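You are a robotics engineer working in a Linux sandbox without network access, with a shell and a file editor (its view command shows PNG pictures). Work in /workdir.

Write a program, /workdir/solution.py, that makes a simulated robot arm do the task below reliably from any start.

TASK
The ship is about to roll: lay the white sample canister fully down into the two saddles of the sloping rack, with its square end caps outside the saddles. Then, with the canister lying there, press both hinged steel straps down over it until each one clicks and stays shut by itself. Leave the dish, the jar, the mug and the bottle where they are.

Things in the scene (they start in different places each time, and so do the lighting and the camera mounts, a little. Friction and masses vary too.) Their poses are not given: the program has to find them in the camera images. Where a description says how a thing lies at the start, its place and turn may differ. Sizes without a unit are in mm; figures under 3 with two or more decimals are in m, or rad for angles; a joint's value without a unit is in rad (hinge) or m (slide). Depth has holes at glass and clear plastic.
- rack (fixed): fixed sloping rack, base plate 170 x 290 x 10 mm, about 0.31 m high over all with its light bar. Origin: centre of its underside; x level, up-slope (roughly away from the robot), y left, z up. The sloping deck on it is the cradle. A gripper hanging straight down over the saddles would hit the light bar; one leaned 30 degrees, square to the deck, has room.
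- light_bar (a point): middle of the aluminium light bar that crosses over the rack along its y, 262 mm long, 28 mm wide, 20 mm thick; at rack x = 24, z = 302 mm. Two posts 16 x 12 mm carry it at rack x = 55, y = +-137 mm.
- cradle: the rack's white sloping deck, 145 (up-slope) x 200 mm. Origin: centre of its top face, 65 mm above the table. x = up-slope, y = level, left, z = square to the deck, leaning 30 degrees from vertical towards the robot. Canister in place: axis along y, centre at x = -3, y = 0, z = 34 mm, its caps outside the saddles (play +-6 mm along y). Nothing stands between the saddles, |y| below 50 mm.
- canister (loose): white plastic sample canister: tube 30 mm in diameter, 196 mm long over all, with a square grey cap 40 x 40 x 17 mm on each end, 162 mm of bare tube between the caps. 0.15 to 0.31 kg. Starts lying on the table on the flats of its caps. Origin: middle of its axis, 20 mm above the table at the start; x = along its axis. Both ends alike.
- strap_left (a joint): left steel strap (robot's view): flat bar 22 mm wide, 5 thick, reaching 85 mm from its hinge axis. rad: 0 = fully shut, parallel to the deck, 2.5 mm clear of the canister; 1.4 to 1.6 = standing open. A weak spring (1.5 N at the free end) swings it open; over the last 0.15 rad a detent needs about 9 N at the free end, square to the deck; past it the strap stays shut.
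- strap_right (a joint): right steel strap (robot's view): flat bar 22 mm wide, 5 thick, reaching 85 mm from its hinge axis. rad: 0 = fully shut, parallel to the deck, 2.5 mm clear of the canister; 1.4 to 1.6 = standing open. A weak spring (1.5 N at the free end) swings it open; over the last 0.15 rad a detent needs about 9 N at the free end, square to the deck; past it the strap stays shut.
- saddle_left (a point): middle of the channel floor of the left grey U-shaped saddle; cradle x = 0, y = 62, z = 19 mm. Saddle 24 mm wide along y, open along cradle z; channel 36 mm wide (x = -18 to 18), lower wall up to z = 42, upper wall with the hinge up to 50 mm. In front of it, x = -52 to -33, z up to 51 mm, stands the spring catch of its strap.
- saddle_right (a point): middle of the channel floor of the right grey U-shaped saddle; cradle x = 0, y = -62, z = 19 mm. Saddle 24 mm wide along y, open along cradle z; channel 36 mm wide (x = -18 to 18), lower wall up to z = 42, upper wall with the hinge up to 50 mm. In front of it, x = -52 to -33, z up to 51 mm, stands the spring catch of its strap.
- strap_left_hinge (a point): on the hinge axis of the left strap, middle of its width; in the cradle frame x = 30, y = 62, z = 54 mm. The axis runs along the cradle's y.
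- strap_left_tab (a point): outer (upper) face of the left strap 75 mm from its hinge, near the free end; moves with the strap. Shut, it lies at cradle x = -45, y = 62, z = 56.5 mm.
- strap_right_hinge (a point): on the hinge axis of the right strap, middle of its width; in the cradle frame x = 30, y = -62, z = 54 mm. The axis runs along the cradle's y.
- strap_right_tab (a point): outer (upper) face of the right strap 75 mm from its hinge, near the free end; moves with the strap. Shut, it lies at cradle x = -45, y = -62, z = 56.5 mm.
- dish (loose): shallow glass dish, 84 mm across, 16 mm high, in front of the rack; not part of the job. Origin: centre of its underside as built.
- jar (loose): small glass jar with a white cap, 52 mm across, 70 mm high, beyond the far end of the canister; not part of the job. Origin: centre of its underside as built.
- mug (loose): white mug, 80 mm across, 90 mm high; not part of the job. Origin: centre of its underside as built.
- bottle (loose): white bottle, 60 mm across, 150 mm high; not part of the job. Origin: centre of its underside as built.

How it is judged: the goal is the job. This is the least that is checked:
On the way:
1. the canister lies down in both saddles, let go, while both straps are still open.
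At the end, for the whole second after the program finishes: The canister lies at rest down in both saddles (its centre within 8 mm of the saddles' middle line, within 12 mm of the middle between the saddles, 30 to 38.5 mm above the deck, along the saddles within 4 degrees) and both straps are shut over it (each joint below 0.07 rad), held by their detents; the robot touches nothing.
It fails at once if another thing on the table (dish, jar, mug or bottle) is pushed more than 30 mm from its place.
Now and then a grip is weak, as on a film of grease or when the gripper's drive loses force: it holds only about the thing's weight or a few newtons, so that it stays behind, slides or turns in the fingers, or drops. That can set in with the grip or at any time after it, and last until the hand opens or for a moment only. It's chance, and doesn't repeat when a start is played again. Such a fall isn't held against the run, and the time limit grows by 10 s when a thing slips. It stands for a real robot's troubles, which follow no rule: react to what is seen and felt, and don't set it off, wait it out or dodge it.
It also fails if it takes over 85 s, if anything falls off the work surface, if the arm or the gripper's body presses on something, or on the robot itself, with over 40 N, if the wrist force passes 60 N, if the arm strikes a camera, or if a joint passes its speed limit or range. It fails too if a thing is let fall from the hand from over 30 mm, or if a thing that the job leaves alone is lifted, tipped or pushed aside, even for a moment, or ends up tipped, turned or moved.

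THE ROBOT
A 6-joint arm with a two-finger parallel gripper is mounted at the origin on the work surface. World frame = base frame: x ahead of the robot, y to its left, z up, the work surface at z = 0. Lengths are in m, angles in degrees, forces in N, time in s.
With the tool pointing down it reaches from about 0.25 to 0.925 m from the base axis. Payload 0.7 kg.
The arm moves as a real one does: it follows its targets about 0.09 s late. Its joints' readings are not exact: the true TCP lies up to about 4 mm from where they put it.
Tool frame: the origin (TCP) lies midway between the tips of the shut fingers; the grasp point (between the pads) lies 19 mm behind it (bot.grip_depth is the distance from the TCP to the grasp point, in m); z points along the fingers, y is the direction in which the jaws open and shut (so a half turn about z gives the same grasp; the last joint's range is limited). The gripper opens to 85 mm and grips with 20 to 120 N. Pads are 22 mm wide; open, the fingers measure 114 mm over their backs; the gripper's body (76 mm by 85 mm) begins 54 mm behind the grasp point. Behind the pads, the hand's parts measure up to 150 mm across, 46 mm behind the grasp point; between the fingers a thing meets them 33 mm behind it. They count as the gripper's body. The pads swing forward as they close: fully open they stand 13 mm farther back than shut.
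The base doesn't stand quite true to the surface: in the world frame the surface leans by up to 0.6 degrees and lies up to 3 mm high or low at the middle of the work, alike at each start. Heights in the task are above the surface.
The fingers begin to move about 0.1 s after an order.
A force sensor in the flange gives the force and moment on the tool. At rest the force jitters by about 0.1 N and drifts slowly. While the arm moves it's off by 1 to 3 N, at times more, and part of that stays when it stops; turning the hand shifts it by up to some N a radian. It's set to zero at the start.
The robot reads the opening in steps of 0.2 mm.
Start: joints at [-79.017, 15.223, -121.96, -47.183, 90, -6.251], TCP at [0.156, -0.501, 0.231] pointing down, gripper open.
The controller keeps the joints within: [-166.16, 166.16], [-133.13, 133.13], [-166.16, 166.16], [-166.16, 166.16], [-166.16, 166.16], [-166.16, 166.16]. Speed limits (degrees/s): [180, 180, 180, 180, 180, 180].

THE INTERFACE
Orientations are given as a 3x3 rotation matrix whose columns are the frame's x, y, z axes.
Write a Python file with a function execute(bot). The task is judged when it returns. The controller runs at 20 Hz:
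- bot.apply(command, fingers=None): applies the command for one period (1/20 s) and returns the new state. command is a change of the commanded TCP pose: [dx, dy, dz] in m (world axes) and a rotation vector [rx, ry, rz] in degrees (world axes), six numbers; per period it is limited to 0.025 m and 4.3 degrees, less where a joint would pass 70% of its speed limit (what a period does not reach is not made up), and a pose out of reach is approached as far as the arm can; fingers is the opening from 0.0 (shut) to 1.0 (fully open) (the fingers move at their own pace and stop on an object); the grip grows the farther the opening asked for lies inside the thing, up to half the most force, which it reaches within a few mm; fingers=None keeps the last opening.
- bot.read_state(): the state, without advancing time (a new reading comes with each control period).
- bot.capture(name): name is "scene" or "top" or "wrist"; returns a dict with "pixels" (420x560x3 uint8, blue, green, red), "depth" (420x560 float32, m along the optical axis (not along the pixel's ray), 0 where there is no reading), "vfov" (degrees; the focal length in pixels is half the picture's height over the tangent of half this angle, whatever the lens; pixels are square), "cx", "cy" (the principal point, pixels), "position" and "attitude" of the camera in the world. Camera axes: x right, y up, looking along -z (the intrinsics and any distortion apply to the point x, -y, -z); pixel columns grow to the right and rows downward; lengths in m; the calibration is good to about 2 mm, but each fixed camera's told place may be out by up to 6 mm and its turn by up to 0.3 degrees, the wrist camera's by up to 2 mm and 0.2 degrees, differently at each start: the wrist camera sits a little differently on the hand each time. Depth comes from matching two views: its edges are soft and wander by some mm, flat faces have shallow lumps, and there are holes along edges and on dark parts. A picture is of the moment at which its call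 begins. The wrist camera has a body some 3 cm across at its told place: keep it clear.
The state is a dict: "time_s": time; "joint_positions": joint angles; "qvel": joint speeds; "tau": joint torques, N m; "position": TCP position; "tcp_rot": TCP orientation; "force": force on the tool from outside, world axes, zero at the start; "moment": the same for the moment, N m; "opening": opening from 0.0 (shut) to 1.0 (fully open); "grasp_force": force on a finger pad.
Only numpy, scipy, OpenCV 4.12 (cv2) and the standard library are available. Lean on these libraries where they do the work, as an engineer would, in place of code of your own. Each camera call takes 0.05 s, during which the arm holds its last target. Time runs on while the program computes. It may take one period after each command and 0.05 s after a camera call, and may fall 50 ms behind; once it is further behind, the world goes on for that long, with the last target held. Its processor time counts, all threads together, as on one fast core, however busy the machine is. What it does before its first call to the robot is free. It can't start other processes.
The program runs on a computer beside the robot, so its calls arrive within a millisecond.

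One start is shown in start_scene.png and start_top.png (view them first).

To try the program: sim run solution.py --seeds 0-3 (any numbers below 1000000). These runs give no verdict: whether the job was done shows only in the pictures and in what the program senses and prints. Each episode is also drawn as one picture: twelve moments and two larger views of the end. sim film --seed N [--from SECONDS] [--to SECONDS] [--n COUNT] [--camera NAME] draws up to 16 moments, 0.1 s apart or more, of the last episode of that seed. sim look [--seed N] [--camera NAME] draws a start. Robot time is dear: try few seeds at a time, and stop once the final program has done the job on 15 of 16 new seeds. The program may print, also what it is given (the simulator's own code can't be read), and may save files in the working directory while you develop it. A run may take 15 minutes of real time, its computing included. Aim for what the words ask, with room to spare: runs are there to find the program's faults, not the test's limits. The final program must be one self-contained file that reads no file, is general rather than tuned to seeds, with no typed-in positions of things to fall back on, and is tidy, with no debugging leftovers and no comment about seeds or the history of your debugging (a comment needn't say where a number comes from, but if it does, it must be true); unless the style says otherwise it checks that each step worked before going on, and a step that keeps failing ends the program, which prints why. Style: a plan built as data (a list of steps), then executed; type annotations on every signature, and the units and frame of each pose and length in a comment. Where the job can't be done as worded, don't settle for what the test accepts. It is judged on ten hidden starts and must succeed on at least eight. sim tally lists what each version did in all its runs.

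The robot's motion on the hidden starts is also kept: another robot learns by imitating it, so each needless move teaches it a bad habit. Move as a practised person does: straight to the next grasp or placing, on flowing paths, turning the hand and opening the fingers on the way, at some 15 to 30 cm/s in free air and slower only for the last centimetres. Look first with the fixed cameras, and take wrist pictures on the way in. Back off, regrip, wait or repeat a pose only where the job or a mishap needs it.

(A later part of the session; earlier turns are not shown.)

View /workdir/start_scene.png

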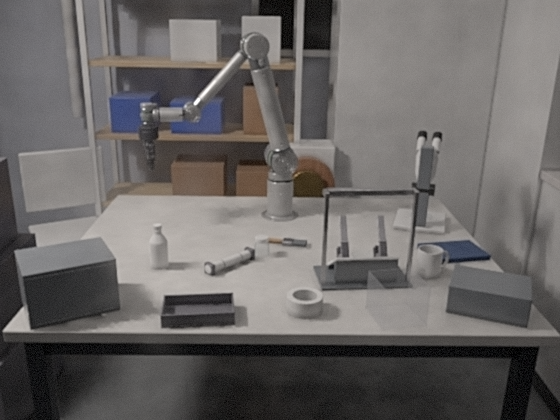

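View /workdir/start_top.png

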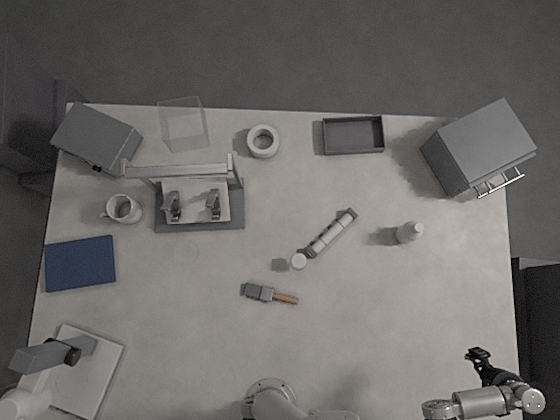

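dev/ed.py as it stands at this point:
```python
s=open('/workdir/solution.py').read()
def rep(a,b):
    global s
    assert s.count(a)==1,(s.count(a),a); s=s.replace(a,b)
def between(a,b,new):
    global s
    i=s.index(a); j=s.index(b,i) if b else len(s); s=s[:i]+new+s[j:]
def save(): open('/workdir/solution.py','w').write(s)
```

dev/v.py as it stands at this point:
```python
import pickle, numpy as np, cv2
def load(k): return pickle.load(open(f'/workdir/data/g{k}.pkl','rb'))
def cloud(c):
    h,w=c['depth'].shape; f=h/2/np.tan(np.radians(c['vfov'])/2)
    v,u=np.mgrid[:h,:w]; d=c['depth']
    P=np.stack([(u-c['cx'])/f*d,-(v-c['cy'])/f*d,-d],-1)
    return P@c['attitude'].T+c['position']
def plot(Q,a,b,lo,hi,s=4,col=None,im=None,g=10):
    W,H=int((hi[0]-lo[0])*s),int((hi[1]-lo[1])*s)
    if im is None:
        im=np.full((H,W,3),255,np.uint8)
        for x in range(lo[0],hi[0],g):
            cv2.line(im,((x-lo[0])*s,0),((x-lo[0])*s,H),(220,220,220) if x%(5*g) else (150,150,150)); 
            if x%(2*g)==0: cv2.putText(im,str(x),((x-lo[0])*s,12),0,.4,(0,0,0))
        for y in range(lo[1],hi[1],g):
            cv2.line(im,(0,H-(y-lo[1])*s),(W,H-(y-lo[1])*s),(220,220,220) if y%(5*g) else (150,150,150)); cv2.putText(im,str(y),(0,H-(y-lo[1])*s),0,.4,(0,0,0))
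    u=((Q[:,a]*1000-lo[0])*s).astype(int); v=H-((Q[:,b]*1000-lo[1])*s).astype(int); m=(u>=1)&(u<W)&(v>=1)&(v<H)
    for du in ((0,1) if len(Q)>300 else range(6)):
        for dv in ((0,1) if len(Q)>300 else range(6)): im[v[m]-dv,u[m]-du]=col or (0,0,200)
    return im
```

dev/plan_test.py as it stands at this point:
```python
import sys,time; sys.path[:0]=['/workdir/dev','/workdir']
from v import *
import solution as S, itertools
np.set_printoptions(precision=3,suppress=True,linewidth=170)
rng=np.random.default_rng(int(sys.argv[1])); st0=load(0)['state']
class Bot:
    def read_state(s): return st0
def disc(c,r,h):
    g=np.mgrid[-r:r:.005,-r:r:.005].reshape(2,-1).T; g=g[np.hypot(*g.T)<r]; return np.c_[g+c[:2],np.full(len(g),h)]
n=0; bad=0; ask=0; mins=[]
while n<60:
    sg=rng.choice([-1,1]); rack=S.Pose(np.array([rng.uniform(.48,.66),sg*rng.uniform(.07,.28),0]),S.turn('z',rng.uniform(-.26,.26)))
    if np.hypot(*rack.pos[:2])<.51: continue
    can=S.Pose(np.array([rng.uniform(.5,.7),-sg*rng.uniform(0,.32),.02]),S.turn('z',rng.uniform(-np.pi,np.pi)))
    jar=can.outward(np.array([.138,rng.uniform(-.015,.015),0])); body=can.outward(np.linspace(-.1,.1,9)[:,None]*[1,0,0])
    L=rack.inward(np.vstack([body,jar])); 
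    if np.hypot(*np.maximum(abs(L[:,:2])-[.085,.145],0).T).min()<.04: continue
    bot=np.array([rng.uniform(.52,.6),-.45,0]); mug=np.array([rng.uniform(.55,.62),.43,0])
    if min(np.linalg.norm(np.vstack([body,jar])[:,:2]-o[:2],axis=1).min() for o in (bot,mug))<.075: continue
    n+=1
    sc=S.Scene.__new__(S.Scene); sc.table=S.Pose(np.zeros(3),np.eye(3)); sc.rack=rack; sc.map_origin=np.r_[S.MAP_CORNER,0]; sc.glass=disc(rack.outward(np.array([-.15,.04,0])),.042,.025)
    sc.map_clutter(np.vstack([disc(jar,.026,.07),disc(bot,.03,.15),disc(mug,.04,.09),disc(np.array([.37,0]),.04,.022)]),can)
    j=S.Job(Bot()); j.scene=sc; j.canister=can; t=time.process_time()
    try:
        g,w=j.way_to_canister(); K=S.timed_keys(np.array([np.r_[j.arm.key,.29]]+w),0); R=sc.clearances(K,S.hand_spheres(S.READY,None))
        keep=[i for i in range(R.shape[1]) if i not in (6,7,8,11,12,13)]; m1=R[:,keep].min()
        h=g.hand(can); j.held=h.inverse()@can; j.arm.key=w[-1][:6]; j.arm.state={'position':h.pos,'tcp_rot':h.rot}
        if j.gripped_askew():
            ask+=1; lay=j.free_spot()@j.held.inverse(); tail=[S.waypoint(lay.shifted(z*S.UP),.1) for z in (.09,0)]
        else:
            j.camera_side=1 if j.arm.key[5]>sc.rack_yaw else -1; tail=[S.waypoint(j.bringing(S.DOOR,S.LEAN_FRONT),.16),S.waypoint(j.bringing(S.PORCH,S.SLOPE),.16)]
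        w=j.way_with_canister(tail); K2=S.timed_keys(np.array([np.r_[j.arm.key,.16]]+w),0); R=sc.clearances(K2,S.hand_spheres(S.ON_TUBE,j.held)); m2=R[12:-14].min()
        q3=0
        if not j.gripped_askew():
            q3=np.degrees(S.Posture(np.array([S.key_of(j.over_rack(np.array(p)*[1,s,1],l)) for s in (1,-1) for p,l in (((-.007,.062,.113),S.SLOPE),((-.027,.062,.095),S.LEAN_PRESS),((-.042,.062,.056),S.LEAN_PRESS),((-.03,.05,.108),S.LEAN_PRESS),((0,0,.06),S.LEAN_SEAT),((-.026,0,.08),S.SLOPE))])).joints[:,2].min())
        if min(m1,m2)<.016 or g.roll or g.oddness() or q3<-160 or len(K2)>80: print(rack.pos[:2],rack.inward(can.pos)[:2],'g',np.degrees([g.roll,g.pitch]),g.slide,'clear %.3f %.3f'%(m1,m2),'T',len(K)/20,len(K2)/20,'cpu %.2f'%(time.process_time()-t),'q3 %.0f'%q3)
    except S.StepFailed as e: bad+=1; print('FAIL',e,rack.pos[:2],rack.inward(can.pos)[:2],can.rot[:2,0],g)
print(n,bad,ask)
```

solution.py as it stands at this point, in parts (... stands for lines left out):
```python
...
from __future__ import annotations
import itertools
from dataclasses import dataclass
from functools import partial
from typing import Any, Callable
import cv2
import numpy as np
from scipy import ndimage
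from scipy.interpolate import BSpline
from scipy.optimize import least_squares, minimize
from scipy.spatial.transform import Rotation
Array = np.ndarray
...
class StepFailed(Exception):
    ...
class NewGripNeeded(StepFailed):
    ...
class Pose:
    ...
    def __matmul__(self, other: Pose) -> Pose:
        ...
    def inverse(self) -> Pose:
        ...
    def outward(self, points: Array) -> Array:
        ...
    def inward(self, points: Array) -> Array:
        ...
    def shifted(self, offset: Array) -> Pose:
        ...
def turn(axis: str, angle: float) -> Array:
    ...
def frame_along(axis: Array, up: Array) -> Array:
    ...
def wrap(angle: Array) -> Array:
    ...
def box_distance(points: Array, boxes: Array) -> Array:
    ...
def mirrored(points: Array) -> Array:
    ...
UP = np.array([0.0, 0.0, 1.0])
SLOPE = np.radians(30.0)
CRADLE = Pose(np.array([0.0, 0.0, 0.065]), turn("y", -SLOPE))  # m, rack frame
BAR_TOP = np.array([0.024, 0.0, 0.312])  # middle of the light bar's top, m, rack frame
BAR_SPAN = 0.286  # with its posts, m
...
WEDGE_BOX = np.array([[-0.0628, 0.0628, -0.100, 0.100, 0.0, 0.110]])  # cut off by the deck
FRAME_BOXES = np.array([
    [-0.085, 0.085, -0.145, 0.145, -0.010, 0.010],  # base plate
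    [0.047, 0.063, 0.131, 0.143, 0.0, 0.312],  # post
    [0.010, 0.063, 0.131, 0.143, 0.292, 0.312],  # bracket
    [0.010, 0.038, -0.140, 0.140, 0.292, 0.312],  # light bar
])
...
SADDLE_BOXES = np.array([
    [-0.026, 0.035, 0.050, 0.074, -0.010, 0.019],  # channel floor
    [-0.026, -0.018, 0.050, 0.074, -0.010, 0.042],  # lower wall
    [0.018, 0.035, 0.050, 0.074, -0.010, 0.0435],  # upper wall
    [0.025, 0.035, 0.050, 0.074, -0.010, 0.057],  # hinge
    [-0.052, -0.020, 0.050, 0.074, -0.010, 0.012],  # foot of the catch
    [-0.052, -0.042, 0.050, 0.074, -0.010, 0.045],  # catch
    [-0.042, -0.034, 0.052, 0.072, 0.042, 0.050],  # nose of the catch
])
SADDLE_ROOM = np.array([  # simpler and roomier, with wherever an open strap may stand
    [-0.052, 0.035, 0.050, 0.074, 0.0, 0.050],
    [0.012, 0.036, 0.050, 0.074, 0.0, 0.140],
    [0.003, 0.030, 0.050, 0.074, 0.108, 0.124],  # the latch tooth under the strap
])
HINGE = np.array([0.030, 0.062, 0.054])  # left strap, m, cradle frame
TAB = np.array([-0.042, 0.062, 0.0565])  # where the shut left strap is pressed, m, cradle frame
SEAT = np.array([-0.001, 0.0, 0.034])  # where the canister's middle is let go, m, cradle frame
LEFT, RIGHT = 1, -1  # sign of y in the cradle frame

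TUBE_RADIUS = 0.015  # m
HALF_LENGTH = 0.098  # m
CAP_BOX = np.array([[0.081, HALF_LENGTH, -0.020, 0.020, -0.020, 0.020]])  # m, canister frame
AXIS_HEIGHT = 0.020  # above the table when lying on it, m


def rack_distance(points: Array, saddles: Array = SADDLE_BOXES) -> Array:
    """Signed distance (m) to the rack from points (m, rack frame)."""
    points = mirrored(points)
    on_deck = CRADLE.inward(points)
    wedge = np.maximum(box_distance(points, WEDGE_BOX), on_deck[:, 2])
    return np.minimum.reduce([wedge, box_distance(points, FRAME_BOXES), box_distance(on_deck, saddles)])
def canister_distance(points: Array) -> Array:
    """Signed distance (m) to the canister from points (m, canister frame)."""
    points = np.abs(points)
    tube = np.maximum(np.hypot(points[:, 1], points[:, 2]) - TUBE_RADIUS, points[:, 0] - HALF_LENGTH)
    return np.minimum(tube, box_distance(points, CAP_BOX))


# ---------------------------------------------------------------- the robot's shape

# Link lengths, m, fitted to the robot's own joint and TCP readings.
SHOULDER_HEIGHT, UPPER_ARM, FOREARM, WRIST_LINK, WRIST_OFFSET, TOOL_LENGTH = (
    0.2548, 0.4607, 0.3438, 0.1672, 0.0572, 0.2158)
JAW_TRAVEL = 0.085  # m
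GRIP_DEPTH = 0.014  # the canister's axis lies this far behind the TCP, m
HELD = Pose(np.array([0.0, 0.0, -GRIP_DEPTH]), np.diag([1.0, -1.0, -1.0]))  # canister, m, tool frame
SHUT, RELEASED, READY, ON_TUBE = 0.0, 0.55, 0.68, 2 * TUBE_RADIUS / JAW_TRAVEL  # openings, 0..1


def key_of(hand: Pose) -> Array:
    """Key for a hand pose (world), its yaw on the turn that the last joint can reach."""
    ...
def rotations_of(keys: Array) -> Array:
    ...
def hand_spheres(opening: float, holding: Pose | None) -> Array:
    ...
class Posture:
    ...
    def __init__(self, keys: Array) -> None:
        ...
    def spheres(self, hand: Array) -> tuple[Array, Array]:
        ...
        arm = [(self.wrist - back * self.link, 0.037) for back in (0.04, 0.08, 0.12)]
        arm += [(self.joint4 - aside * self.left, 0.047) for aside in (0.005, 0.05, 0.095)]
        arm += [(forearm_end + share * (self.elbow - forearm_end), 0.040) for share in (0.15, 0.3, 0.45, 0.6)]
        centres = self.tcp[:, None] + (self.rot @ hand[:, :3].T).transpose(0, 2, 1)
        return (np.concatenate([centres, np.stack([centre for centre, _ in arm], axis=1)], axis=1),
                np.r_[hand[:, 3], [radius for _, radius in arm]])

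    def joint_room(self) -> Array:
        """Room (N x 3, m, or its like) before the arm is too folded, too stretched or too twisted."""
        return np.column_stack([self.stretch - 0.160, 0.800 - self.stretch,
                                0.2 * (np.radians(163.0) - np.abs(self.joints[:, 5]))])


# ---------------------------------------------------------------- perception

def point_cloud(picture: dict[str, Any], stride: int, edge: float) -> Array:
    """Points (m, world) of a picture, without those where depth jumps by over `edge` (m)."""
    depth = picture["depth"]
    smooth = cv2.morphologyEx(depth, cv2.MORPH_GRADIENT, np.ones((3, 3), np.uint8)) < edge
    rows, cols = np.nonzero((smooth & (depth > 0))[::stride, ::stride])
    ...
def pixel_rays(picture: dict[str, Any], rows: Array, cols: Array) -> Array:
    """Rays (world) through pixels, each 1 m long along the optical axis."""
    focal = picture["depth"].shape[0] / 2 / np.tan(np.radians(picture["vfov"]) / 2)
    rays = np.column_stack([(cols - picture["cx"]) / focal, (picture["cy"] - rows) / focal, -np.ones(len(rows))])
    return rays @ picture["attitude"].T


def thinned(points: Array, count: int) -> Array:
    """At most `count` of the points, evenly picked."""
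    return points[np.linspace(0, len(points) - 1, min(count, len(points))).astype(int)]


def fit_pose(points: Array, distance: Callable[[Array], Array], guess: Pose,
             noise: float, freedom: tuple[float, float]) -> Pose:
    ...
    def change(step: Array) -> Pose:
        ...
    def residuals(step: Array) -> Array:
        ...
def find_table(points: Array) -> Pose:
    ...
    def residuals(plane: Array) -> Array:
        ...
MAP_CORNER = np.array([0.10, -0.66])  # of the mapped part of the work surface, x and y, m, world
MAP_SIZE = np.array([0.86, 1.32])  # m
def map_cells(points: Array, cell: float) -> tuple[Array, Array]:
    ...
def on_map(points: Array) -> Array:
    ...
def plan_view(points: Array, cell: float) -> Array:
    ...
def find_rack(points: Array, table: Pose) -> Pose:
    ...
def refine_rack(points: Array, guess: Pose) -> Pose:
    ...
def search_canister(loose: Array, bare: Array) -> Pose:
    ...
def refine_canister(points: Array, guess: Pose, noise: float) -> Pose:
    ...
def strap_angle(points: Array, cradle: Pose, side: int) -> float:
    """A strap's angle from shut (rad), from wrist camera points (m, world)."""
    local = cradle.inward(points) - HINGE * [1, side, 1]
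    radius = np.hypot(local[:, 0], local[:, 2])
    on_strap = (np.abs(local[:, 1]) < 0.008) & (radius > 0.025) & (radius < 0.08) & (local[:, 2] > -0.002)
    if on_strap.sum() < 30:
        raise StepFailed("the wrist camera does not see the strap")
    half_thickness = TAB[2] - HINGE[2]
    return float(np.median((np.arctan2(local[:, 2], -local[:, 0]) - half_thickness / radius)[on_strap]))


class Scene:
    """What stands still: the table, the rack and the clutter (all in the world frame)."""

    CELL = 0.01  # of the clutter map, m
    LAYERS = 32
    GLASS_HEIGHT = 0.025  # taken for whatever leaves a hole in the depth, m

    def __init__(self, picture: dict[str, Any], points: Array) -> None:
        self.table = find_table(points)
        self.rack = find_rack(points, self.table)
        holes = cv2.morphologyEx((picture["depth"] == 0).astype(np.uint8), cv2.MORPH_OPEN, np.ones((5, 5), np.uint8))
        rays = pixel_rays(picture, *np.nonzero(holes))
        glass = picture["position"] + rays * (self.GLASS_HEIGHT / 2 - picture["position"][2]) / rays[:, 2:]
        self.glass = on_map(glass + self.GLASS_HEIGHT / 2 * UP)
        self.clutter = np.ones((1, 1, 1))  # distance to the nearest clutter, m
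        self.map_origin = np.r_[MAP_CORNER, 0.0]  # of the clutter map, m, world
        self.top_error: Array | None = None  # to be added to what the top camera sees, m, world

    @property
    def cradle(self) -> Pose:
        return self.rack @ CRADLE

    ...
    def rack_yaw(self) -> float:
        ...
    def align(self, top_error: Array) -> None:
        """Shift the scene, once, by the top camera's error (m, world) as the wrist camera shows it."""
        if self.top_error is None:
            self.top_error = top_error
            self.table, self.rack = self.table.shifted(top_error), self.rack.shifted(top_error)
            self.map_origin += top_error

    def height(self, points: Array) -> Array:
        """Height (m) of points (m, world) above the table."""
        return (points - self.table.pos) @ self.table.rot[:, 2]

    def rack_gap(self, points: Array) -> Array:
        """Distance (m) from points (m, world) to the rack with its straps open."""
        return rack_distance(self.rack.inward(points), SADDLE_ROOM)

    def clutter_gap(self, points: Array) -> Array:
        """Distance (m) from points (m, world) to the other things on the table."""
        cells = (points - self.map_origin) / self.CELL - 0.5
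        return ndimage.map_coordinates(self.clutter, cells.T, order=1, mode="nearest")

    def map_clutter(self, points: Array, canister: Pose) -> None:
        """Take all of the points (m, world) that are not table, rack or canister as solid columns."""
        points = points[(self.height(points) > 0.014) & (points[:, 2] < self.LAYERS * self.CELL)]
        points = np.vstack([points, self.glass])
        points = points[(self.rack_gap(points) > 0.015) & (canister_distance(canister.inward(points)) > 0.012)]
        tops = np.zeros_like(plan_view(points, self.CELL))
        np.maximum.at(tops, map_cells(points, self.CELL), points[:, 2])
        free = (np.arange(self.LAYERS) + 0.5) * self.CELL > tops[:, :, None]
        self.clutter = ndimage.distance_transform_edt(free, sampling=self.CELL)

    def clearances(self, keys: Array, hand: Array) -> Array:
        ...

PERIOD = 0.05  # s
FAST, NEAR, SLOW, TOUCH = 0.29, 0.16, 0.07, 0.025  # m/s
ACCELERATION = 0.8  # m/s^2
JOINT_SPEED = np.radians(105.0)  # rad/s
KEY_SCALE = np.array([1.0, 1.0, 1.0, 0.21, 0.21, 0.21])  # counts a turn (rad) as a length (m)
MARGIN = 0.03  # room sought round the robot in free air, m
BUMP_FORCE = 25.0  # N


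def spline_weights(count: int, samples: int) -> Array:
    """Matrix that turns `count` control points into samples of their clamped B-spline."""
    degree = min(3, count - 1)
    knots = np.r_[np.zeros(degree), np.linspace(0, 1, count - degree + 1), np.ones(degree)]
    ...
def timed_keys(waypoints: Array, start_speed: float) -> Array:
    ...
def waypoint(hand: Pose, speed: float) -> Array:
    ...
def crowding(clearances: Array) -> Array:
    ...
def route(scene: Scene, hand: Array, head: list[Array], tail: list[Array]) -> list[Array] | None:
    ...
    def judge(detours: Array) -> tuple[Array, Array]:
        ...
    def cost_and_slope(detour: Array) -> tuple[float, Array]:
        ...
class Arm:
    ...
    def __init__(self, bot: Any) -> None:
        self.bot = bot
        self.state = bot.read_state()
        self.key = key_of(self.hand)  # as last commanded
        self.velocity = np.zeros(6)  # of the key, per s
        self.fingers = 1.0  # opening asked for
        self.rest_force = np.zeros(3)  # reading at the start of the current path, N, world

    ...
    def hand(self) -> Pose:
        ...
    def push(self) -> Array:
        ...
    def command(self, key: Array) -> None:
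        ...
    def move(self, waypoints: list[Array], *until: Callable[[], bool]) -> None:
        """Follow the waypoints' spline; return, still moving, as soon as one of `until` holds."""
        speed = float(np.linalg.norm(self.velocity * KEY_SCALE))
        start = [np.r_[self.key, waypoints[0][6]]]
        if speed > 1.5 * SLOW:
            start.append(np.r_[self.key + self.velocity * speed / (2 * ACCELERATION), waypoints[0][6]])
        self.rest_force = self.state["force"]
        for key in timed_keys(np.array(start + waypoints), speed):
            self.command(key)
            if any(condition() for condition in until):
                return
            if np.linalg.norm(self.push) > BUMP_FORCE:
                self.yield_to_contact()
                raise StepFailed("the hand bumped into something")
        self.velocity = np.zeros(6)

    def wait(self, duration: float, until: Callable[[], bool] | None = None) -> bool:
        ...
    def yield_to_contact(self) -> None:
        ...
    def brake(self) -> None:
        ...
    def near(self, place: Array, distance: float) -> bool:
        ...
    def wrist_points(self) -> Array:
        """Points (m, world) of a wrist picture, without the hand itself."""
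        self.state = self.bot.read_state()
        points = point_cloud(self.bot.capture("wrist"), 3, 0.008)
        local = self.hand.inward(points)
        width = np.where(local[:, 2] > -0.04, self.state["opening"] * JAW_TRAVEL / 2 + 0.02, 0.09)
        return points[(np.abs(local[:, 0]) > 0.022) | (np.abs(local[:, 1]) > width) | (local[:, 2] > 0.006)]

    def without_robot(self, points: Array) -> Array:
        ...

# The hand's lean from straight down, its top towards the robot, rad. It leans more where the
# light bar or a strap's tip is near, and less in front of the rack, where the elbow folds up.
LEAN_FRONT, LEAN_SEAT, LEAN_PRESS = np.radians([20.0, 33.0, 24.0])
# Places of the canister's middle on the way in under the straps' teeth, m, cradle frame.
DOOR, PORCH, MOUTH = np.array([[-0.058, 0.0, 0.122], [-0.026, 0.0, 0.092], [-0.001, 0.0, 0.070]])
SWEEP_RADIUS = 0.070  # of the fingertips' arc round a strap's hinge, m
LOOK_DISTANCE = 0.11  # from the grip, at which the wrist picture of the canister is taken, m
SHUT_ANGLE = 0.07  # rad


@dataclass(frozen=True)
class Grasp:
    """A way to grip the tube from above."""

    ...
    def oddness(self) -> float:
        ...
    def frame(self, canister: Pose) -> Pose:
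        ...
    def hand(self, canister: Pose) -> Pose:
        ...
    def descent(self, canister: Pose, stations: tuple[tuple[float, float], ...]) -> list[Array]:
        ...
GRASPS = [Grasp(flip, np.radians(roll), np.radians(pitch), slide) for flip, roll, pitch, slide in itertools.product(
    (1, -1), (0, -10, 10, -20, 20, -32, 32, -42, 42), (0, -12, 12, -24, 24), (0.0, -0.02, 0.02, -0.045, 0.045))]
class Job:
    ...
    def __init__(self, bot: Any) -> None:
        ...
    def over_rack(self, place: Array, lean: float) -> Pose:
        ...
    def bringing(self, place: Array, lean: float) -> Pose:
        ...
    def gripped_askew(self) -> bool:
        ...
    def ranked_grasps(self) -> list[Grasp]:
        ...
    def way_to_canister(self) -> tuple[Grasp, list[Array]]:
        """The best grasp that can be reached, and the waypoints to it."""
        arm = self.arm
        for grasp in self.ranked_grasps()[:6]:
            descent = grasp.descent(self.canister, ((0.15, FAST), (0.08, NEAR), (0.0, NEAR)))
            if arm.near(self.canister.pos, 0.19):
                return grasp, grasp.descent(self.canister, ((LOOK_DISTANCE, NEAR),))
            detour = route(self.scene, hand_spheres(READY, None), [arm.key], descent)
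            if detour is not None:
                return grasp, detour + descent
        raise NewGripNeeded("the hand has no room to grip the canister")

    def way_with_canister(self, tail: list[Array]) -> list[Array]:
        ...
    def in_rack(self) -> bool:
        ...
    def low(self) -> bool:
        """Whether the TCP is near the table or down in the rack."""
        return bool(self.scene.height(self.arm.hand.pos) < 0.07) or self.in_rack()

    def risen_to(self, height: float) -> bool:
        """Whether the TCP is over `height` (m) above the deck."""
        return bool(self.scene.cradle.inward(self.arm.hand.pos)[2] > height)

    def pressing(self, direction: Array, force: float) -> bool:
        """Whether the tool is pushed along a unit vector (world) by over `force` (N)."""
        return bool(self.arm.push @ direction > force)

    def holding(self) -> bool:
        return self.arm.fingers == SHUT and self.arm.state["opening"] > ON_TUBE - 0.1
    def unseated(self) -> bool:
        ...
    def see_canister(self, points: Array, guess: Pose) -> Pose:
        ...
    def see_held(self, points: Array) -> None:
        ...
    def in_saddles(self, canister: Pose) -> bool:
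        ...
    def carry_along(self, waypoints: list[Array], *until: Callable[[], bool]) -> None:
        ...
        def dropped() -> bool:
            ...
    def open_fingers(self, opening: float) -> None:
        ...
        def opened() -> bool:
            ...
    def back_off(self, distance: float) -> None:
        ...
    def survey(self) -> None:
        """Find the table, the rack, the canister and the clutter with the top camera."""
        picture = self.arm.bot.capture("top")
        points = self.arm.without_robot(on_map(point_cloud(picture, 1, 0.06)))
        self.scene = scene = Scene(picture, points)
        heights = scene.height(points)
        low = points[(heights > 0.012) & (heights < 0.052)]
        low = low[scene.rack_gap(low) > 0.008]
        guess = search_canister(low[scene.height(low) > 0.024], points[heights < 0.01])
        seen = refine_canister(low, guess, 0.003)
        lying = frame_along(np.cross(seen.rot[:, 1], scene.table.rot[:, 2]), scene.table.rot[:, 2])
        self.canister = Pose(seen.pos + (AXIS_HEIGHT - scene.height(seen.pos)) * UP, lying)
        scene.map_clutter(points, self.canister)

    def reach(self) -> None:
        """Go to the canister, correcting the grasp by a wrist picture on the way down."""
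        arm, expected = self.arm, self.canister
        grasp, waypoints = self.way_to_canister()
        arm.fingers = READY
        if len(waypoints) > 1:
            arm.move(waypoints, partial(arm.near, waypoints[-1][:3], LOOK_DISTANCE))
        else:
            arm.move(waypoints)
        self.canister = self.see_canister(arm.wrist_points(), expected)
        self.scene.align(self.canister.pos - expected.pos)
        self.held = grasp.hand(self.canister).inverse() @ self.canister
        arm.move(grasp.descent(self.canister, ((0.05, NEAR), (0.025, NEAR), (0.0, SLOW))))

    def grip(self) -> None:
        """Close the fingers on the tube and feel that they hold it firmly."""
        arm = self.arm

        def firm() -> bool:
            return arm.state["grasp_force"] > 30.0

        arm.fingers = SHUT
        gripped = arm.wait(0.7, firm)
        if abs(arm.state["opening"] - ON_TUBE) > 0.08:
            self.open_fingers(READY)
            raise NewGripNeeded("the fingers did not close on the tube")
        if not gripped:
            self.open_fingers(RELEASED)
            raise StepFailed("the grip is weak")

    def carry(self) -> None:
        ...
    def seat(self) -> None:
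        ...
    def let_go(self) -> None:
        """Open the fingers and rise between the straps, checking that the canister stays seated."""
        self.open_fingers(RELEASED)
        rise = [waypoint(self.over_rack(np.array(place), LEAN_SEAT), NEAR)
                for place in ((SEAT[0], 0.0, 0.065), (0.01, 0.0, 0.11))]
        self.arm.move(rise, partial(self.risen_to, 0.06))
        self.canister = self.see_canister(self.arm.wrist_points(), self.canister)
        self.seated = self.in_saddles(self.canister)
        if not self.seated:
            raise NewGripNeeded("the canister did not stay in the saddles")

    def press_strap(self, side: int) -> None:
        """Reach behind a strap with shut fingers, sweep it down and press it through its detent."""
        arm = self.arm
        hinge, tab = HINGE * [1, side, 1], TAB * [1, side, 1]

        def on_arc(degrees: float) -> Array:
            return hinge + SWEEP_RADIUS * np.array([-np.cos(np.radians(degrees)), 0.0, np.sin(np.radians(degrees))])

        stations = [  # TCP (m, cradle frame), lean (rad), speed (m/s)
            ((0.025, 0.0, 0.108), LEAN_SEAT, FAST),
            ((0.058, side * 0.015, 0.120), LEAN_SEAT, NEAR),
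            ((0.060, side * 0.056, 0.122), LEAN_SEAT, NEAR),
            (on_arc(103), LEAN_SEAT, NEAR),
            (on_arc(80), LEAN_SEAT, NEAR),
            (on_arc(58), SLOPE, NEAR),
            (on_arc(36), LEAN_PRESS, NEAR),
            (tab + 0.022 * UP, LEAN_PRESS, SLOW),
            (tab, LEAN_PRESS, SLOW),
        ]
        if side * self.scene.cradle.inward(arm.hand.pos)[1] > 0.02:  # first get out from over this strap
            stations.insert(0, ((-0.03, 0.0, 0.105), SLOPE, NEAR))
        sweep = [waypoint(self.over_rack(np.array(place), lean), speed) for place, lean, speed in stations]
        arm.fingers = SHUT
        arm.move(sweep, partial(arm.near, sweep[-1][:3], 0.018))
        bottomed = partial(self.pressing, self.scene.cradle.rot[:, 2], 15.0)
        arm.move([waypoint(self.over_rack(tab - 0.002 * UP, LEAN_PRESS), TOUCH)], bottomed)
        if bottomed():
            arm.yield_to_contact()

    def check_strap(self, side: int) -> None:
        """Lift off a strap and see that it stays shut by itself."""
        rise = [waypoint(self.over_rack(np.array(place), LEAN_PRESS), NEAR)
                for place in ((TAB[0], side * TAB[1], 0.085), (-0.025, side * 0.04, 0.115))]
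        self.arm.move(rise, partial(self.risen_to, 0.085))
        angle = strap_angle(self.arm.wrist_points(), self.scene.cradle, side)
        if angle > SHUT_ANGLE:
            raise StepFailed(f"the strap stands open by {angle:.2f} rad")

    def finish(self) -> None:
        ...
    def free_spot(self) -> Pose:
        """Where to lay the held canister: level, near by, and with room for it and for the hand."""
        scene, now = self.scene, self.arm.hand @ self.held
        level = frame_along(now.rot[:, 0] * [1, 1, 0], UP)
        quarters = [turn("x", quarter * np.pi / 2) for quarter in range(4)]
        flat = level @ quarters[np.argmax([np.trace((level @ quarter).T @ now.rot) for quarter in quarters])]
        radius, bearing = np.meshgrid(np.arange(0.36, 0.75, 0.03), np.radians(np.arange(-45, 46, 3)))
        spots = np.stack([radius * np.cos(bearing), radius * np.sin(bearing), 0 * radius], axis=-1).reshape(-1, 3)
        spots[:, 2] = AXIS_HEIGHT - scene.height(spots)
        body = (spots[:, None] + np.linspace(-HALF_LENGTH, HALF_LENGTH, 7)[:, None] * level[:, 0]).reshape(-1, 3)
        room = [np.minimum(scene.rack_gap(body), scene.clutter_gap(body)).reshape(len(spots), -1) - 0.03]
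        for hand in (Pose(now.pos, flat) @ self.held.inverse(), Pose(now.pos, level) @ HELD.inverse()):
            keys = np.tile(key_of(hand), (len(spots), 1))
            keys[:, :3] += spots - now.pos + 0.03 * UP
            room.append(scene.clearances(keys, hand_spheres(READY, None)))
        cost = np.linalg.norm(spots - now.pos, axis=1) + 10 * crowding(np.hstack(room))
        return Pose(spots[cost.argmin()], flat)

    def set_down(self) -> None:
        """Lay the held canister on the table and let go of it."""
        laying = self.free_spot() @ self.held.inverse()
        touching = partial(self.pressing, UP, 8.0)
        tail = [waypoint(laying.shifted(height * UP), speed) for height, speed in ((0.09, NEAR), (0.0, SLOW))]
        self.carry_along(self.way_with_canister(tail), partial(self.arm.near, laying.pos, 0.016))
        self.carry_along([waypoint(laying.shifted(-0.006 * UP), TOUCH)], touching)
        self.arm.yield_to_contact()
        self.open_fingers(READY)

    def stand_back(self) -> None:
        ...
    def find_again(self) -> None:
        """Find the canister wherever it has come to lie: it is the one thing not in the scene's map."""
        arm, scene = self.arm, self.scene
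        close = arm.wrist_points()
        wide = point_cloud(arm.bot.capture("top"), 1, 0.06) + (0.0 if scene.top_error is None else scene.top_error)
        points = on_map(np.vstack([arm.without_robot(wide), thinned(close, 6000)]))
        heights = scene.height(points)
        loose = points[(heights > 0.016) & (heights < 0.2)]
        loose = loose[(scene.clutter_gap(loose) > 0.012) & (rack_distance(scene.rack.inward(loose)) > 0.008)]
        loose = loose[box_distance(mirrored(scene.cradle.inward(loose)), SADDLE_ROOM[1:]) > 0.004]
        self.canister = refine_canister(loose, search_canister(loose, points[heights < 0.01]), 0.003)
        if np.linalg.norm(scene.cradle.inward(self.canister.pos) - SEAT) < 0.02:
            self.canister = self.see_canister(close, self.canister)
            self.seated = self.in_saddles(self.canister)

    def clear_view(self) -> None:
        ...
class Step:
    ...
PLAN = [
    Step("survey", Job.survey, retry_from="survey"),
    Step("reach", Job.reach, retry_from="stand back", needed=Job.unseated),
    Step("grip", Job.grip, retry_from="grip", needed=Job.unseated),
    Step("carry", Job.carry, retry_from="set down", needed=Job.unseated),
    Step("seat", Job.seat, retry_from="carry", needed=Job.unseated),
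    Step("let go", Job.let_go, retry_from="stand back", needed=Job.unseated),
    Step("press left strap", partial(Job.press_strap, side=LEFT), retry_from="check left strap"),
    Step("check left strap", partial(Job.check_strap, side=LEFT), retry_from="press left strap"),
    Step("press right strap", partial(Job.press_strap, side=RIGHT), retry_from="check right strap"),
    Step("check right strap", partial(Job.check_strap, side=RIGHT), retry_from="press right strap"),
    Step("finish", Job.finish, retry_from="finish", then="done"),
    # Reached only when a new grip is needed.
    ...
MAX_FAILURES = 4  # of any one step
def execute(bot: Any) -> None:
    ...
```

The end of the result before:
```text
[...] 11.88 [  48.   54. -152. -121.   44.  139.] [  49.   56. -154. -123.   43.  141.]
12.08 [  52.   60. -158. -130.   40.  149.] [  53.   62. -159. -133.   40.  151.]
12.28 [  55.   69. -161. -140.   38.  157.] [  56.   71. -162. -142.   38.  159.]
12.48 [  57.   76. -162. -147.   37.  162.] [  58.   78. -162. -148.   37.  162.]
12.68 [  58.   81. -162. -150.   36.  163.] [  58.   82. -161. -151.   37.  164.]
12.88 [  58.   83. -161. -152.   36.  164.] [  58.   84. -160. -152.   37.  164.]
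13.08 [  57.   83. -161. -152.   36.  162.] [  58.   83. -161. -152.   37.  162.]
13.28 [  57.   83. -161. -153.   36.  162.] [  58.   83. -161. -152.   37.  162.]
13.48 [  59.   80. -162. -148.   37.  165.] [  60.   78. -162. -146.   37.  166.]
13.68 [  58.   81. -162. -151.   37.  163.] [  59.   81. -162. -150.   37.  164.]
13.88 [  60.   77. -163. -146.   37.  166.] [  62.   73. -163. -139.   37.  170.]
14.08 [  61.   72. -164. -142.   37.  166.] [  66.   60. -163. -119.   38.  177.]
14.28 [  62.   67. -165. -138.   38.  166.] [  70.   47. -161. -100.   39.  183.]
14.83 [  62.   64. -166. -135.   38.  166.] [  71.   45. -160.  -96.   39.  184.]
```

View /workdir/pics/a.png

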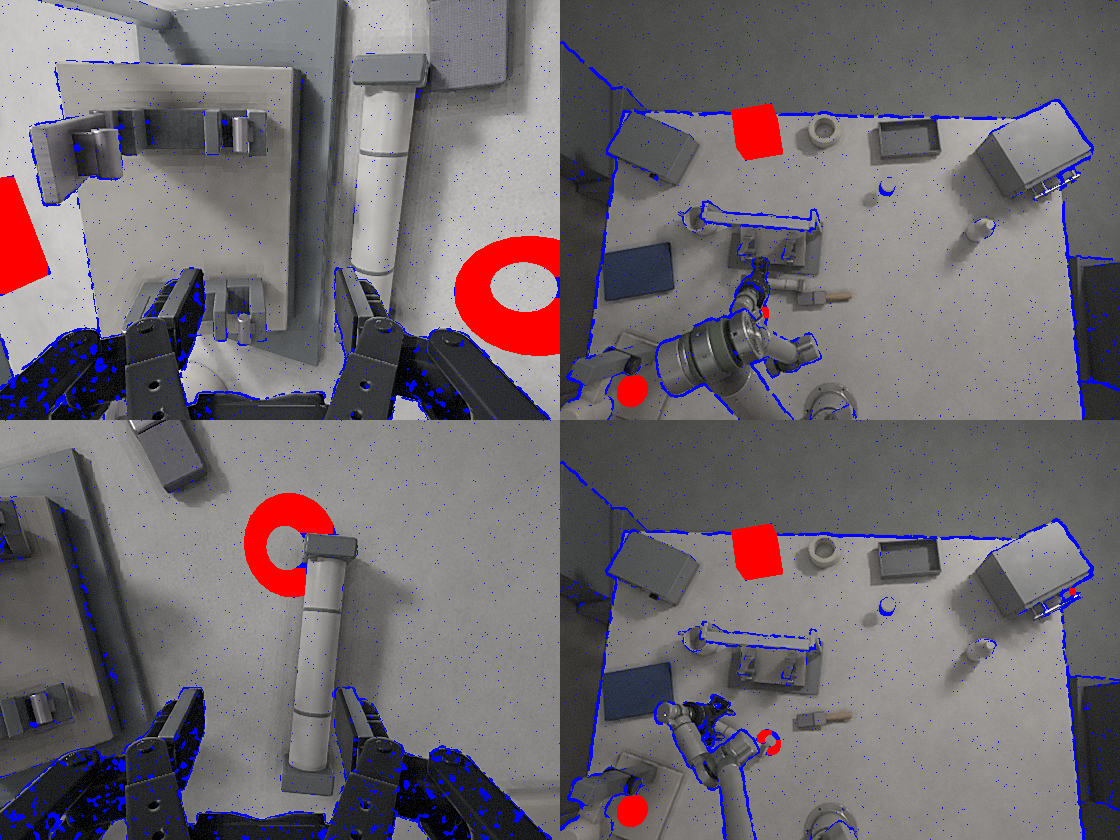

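```bash
cd /workdir; python3 - <<'E'
import sys; sys.path.insert(0,'dev')
from ed import *
between("    def joint_room","# ---------------------------------------------------------------- perception",'''    def joint_room(self) -> Array:
        """Room left to the arm's full stretch (m) and to each joint's limit (0.2 m for a rad)."""
        return np.column_stack([FULL_STRETCH - self.stretch, 0.2 * (JOINT_LIMITS - np.abs(self.joints))])


''')
rep("JAW_TRAVEL = 0.085  # m\n","FULL_STRETCH = 0.800  # from the shoulder to joint 4, m\nJOINT_LIMITS = np.radians([164.5, 131.5, 164.5, 164.5, 164.5, 164.5])  # just inside the controller's, rad\nJAW_TRAVEL = 0.085  # m\n")
rep('''def thinned(''','''def glass_points(picture: dict[str, Any], width: int) -> Array:
    """Points (m, world) at the dish's height behind depth holes at least `width` pixels wide."""
    holes = cv2.morphologyEx((picture["depth"] == 0).astype(np.uint8), cv2.MORPH_OPEN,
                             np.ones((width, width), np.uint8))
    rays = pixel_rays(picture, *np.nonzero(holes))
    rays = rays[rays[:, 2] < -0.1]
    return picture["position"] + rays * (DISH_HEIGHT - picture["position"][2]) / rays[:, 2:]


def thinned(''')
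rep("AXIS_HEIGHT = 0.020  # above the table when lying on it, m\n","AXIS_HEIGHT = 0.020  # above the table when lying on it, m\nDISH_HEIGHT = 0.016  # m\n")
between("    GLASS_HEIGHT","    @property\n    def cradle",'''
    def __init__(self, points: Array, glass: Array) -> None:
        self.table = find_table(points)
        self.rack = find_rack(points, self.table)
        self.glass = glass  # points on the glassware, m
        self.solids = np.zeros((0, 3))  # points on the rest of the clutter, m
        self.clutter = np.ones((1, 1, 1))  # map of the distance to the nearest clutter, m
        self.top_error = np.zeros(3)  # to be added to what the top camera sees, m
        self.aligned = False  # whether top_error has been measured

''')
between("        if self.top_error is None:","    def height(",'''        if not self.aligned:
            self.aligned, self.top_error = True, top_error
            self.table, self.rack = self.table.shifted(top_error), self.rack.shifted(top_error)
            self.glass, self.solids = self.glass + top_error, self.solids + top_error

''')
rep("(points - self.map_origin) / self.CELL","(points - self.top_error - np.r_[MAP_CORNER, 0.0]) / self.CELL")
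between("    def map_clutter","        tops = ",'''    def note_solids(self, points: Array, canister: Pose) -> None:
        """Take as clutter all of the points (m, world) that are not table, rack or canister."""
        points = points[(self.height(points) > 0.014) & (points[:, 2] < self.LAYERS * self.CELL)]
        self.solids = points[(self.rack_gap(points) > 0.015) & (canister_distance(canister.inward(points)) > 0.012)]
        self.map_clutter()

    def note_glass(self, glass: Array, canister: Pose) -> None:
        """Add newly seen glass (m, world), forgetting the old where a falling canister may have moved it."""
        self.glass = np.vstack([self.glass[canister_distance(canister.inward(self.glass)) > 0.08], glass])
        self.map_clutter()

    def map_clutter(self) -> None:
        """Build the distance map, with a solid column under every point of clutter."""
        points = on_map(np.vstack([self.solids, self.glass]) - self.top_error)
        points[:, 2] = np.maximum(points[:, 2], DISH_HEIGHT)
''')
rep("Scene(picture, points)","Scene(points, glass_points(picture, 5))")
rep("scene.map_clutter(points, self.canister)","scene.note_solids(points, self.canister)")
between("        close = arm.wrist_points()\n","        points = on_map(np.vstack([arm.without",'''        wrist, top = arm.bot.capture("wrist"), arm.bot.capture("top")
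        close, wide = arm.without_hand(point_cloud(wrist, 3, 0.008)), point_cloud(top, 1, 0.06) + scene.top_error
''')
rep("loose[(scene.clutter_gap(loose) > 0.012) & (rack","loose[(scene.clutter_gap(loose) > 0.012) & (rack")
rep("""            self.seated = self.in_saddles(self.canister)

""","""            self.seated = self.in_saddles(self.canister)
        scene.note_glass(np.vstack([glass_points(wrist, 15), glass_points(top, 5) + scene.top_error]), self.canister)

""")
rep('''        points = point_cloud(self.bot.capture("wrist"), 3, 0.008)
        local''','''        return self.without_hand(point_cloud(self.bot.capture("wrist"), 3, 0.008))

    def without_hand(self, points: Array) -> Array:
        """Those of the wrist camera's points (m, world) that are not on the fingers."""
        local''')
between("        self.rest_force = self.state[\"force\"]\n        for key in timed","        self.velocity = np.zeros(6)\n\n    def wait",'''        keys = timed_keys(np.array(start + waypoints), speed)
        if Posture(keys).joint_room().min() < 0.0:
            raise StepFailed("the path is beyond the joints' range")
        self.rest_force = self.state["force"]
        limit = max(BUMP_FORCE, np.linalg.norm(self.rest_force) + 10.0)
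        for key in keys:
            self.command(key)
            if np.linalg.norm(self.state["force"]) > limit:
                self.yield_to_contact()
                raise StepFailed("the hand bumped into something")
            if any(condition() for condition in until):
                return
''')
rep("BUMP_FORCE = 25.0","BUMP_FORCE = 30.0")
between("            if arm.near(self.canister.pos, 0.19):","            detour = route(self.scene, hand_spheres(READY, None), [arm.key], descent)",'''            if arm.near(self.canister.pos, 0.17):
                descent = grasp.descent(self.canister, ((0.09, NEAR),))
''')
between("        if len(waypoints) > 1:","        self.canister = self.see_canister(arm.wrist_points(), expected)",'''        arm.move(waypoints, partial(self.poised, grasp.hand(expected)))
''')
rep('''    def pressing(''','''    def poised(self, grip: Pose) -> bool:
        """Whether the hand is near a grip pose and in line with it, so that the wrist camera sees the canister."""
        local = grip.inverse() @ self.arm.hand
        return bool(-local.pos[2] < 0.11 and np.hypot(*local.pos[:2]) < 0.05 and local.rot[0, 0] > 0.98)

    def pressing(''')
rep("LOOK_DISTANCE = 0.11  # from the grip, at which the wrist picture of the canister is taken, m\n","")
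between("        bottomed = partial(","    def check_strap",'''        bottom = [waypoint(self.over_rack(tab - 0.0015 * UP, LEAN_PRESS), TOUCH)]
        bottomed = partial(self.pressing, self.scene.cradle.rot[:, 2], 5.0)
        arm.move(bottom, partial(arm.near, sweep[-1][:3], 0.005))  # through the detent
        arm.move(bottom, bottomed)
        if bottomed():
            arm.yield_to_contact()

''')
rep("np.arange(0.36, 0.75, 0.03)","np.arange(0.45, 0.75, 0.03)")
between("        for hand in (Pose(now.pos, flat)","        cost = np.linalg.norm(spots",'''        hands = (Pose(now.pos, flat) @ self.held.inverse(), Pose(now.pos, level) @ HELD.inverse())
        for hand, distance in itertools.product(hands, (0.03, 0.10)):
            keys = np.tile(key_of(hand), (len(spots), 1))
            keys[:, :3] += spots - now.pos - distance * hand.rot[:, 2]
            room.append(scene.clearances(keys, hand_spheres(READY, None)))
''')
between("        touching = partial(self.pressing, UP, 8.0)","        self.open_fingers(READY)\n\n    def stand_back",'''        snagged, touching = partial(self.pressing, UP, 14.0), partial(self.pressing, UP, 6.0)
        tail = [waypoint(laying.shifted(height * UP), speed) for height, speed in ((0.09, NEAR), (0.0, SLOW))]
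        self.carry_along(self.way_with_canister(tail), snagged, partial(self.arm.near, laying.pos, 0.016))
        if not snagged():
            self.carry_along([waypoint(laying.shifted(-0.006 * UP), TOUCH)], touching)
        self.arm.yield_to_contact()
        if not self.arm.near(laying.pos, 0.02):
            self.see_held(self.arm.wrist_points())
            raise StepFailed("the canister met something on its way down")
''')
save()
s=open('dev/plan_test.py').read()
s=s.replace("sc.map_origin=np.r_[S.MAP_CORNER,0]","sc.top_error=np.zeros(3)").replace("sc.map_clutter","sc.note_solids").replace(".042,.025",".042,.016")
open('dev/plan_test.py','w').write(s)
E
cat > dev/basin.py <<'E'
import sys; sys.path[:0]=['/workdir/dev','/workdir']
from v import *
import solution as S, time
np.set_printoptions(precision=1,suppress=True,linewidth=170)
for f in ('t1da3','t731d'):
    log,pics,notes=pickle.load(open(f'/workdir/data/{f}.pkl','rb'))
    n,_,st,p=pics[2]; nt=[x for x in notes if x[0]=='carry'][0]
    class Bot:
        def read_state(s): return st
        def capture(s,n): return p
    j=S.Job(Bot()); sc=S.Scene.__new__(S.Scene); sc.rack=nt[2]; sc.table=nt[2]; j.scene=sc; P=j.arm.wrist_points()
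    for piv in (0,-10,10,-20,20,-30,30):
        row=[]
        for sl in (0,-.012,.012,-.025,.025,-.04,.04):
            j.held=S.Pose(nt[4].pos,S.turn('y',np.radians(piv))@nt[4].rot)@S.Pose(np.array([sl,0,0]),np.eye(3)); t=time.process_time()
            try: j.see_held(P); row.append('%5.1f'%((j.held.pos-nt[4].pos)[0]*1000))
            except S.StepFailed: row.append('  xxx')
        print(piv,*row,round(time.process_time()-t,3))
E
export OMP_NUM_THREADS=1 OPENBLAS_NUM_THREADS=1; python3 dev/basin.py; for i in 1 3 4; do python3 dev/plan_test.py $i > /tmp/p$i 2>&1 & done; wait; cat /tmp/p[134]
```

```text
0  -0.0   1.3  -0.0   1.3  -0.0   1.3   1.3 0.015
-10   0.0  -0.0  -0.0   1.3  -0.0   1.3   1.4 0.014
10  -0.0   1.3  -0.0   1.3  -0.0   1.3   1.3 0.018
-20   xxx   xxx   xxx   xxx   xxx   xxx   xxx 0.015
20   xxx   xxx   xxx   xxx   xxx   xxx   xxx 0.014
-30   xxx   xxx   xxx   xxx -30.5   xxx -33.4 0.019
30   xxx   xxx   xxx   xxx   xxx   xxx   xxx 0.013
0  -0.0   0.6  -0.0   0.7  -0.0   0.8   0.6 0.016
-10  -0.0  -0.0  -0.0   0.7   0.0  58.6   0.7 0.014
10   0.0   0.6  -0.0   0.7   0.0  58.5   0.8 0.016
-20   xxx   xxx   xxx   xxx   xxx   xxx -17.6 0.02
20   xxx   xxx   xxx   xxx   xxx   xxx   xxx 0.014
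-30   xxx   xxx   xxx   xxx -29.7   xxx -31.2 0.012
30   xxx   xxx   xxx   xxx   xxx   xxx   xxx 0.015
[0.5   0.113] [ 0.087 -0.204] g [-10.   0.] 0.0 clear 0.008 0.025 T 3.2 3.15 cpu 0.27 q3 -160
[ 0.486 -0.16 ] [0.072 0.278] g [0. 0.] 0.0 clear 0.028 0.026 T 3.85 2.95 cpu 0.23 q3 -161
[ 0.529 -0.13 ] [0.236 0.29 ] g [-10.   0.] 0.0 clear 0.021 0.025 T 4.3 3.25 cpu 0.26 q3 -155
[0.652 0.146] [ 0.012 -0.188] g [10.  0.] 0.0 clear 0.012 0.027 T 3.45 2.9 cpu 0.19 q3 -133
60 0 0
[ 0.515 -0.115] [0.049 0.204] g [-10.   0.] 0.0 clear 0.003 0.028 T 3.85 3.1 cpu 0.25 q3 -158
[0.6  0.14] [ 0.12  -0.202] g [-10.   0.] 0.0 clear 0.025 0.025 T 3.45 3.0 cpu 0.23 q3 -142
[ 0.488 -0.267] [0.133 0.281] g [0. 0.] 0.0 clear 0.015 0.027 T 3.7 3.2 cpu 0.25 q3 -153
[ 0.502 -0.121] [0.156 0.207] g [  0. -24.] -0.02 clear 0.025 0.028 T 3.9 1.9 cpu 0.33 q3 0
[0.593 0.125] [ 0.145 -0.156] g [-10.  12.] 0.0 clear 0.019 0.034 T 3.55 2.05 cpu 0.16 q3 0
60 0 2
[ 0.593 -0.074] [0.128 0.22 ] g [0. 0.] -0.045 clear 0.020 0.031 T 4.2 2.4 cpu 0.20 q3 0
[ 0.495 -0.229] [0.224 0.258] g [-10.   0.] 0.0 clear 0.028 0.026 T 3.95 3.9 cpu 0.28 q3 -153
[0.495 0.177] [ 0.176 -0.2  ] g [10.  0.] 0.0 clear 0.011 0.020 T 3.4 3.25 cpu 0.26 q3 -158
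60 0 1
```

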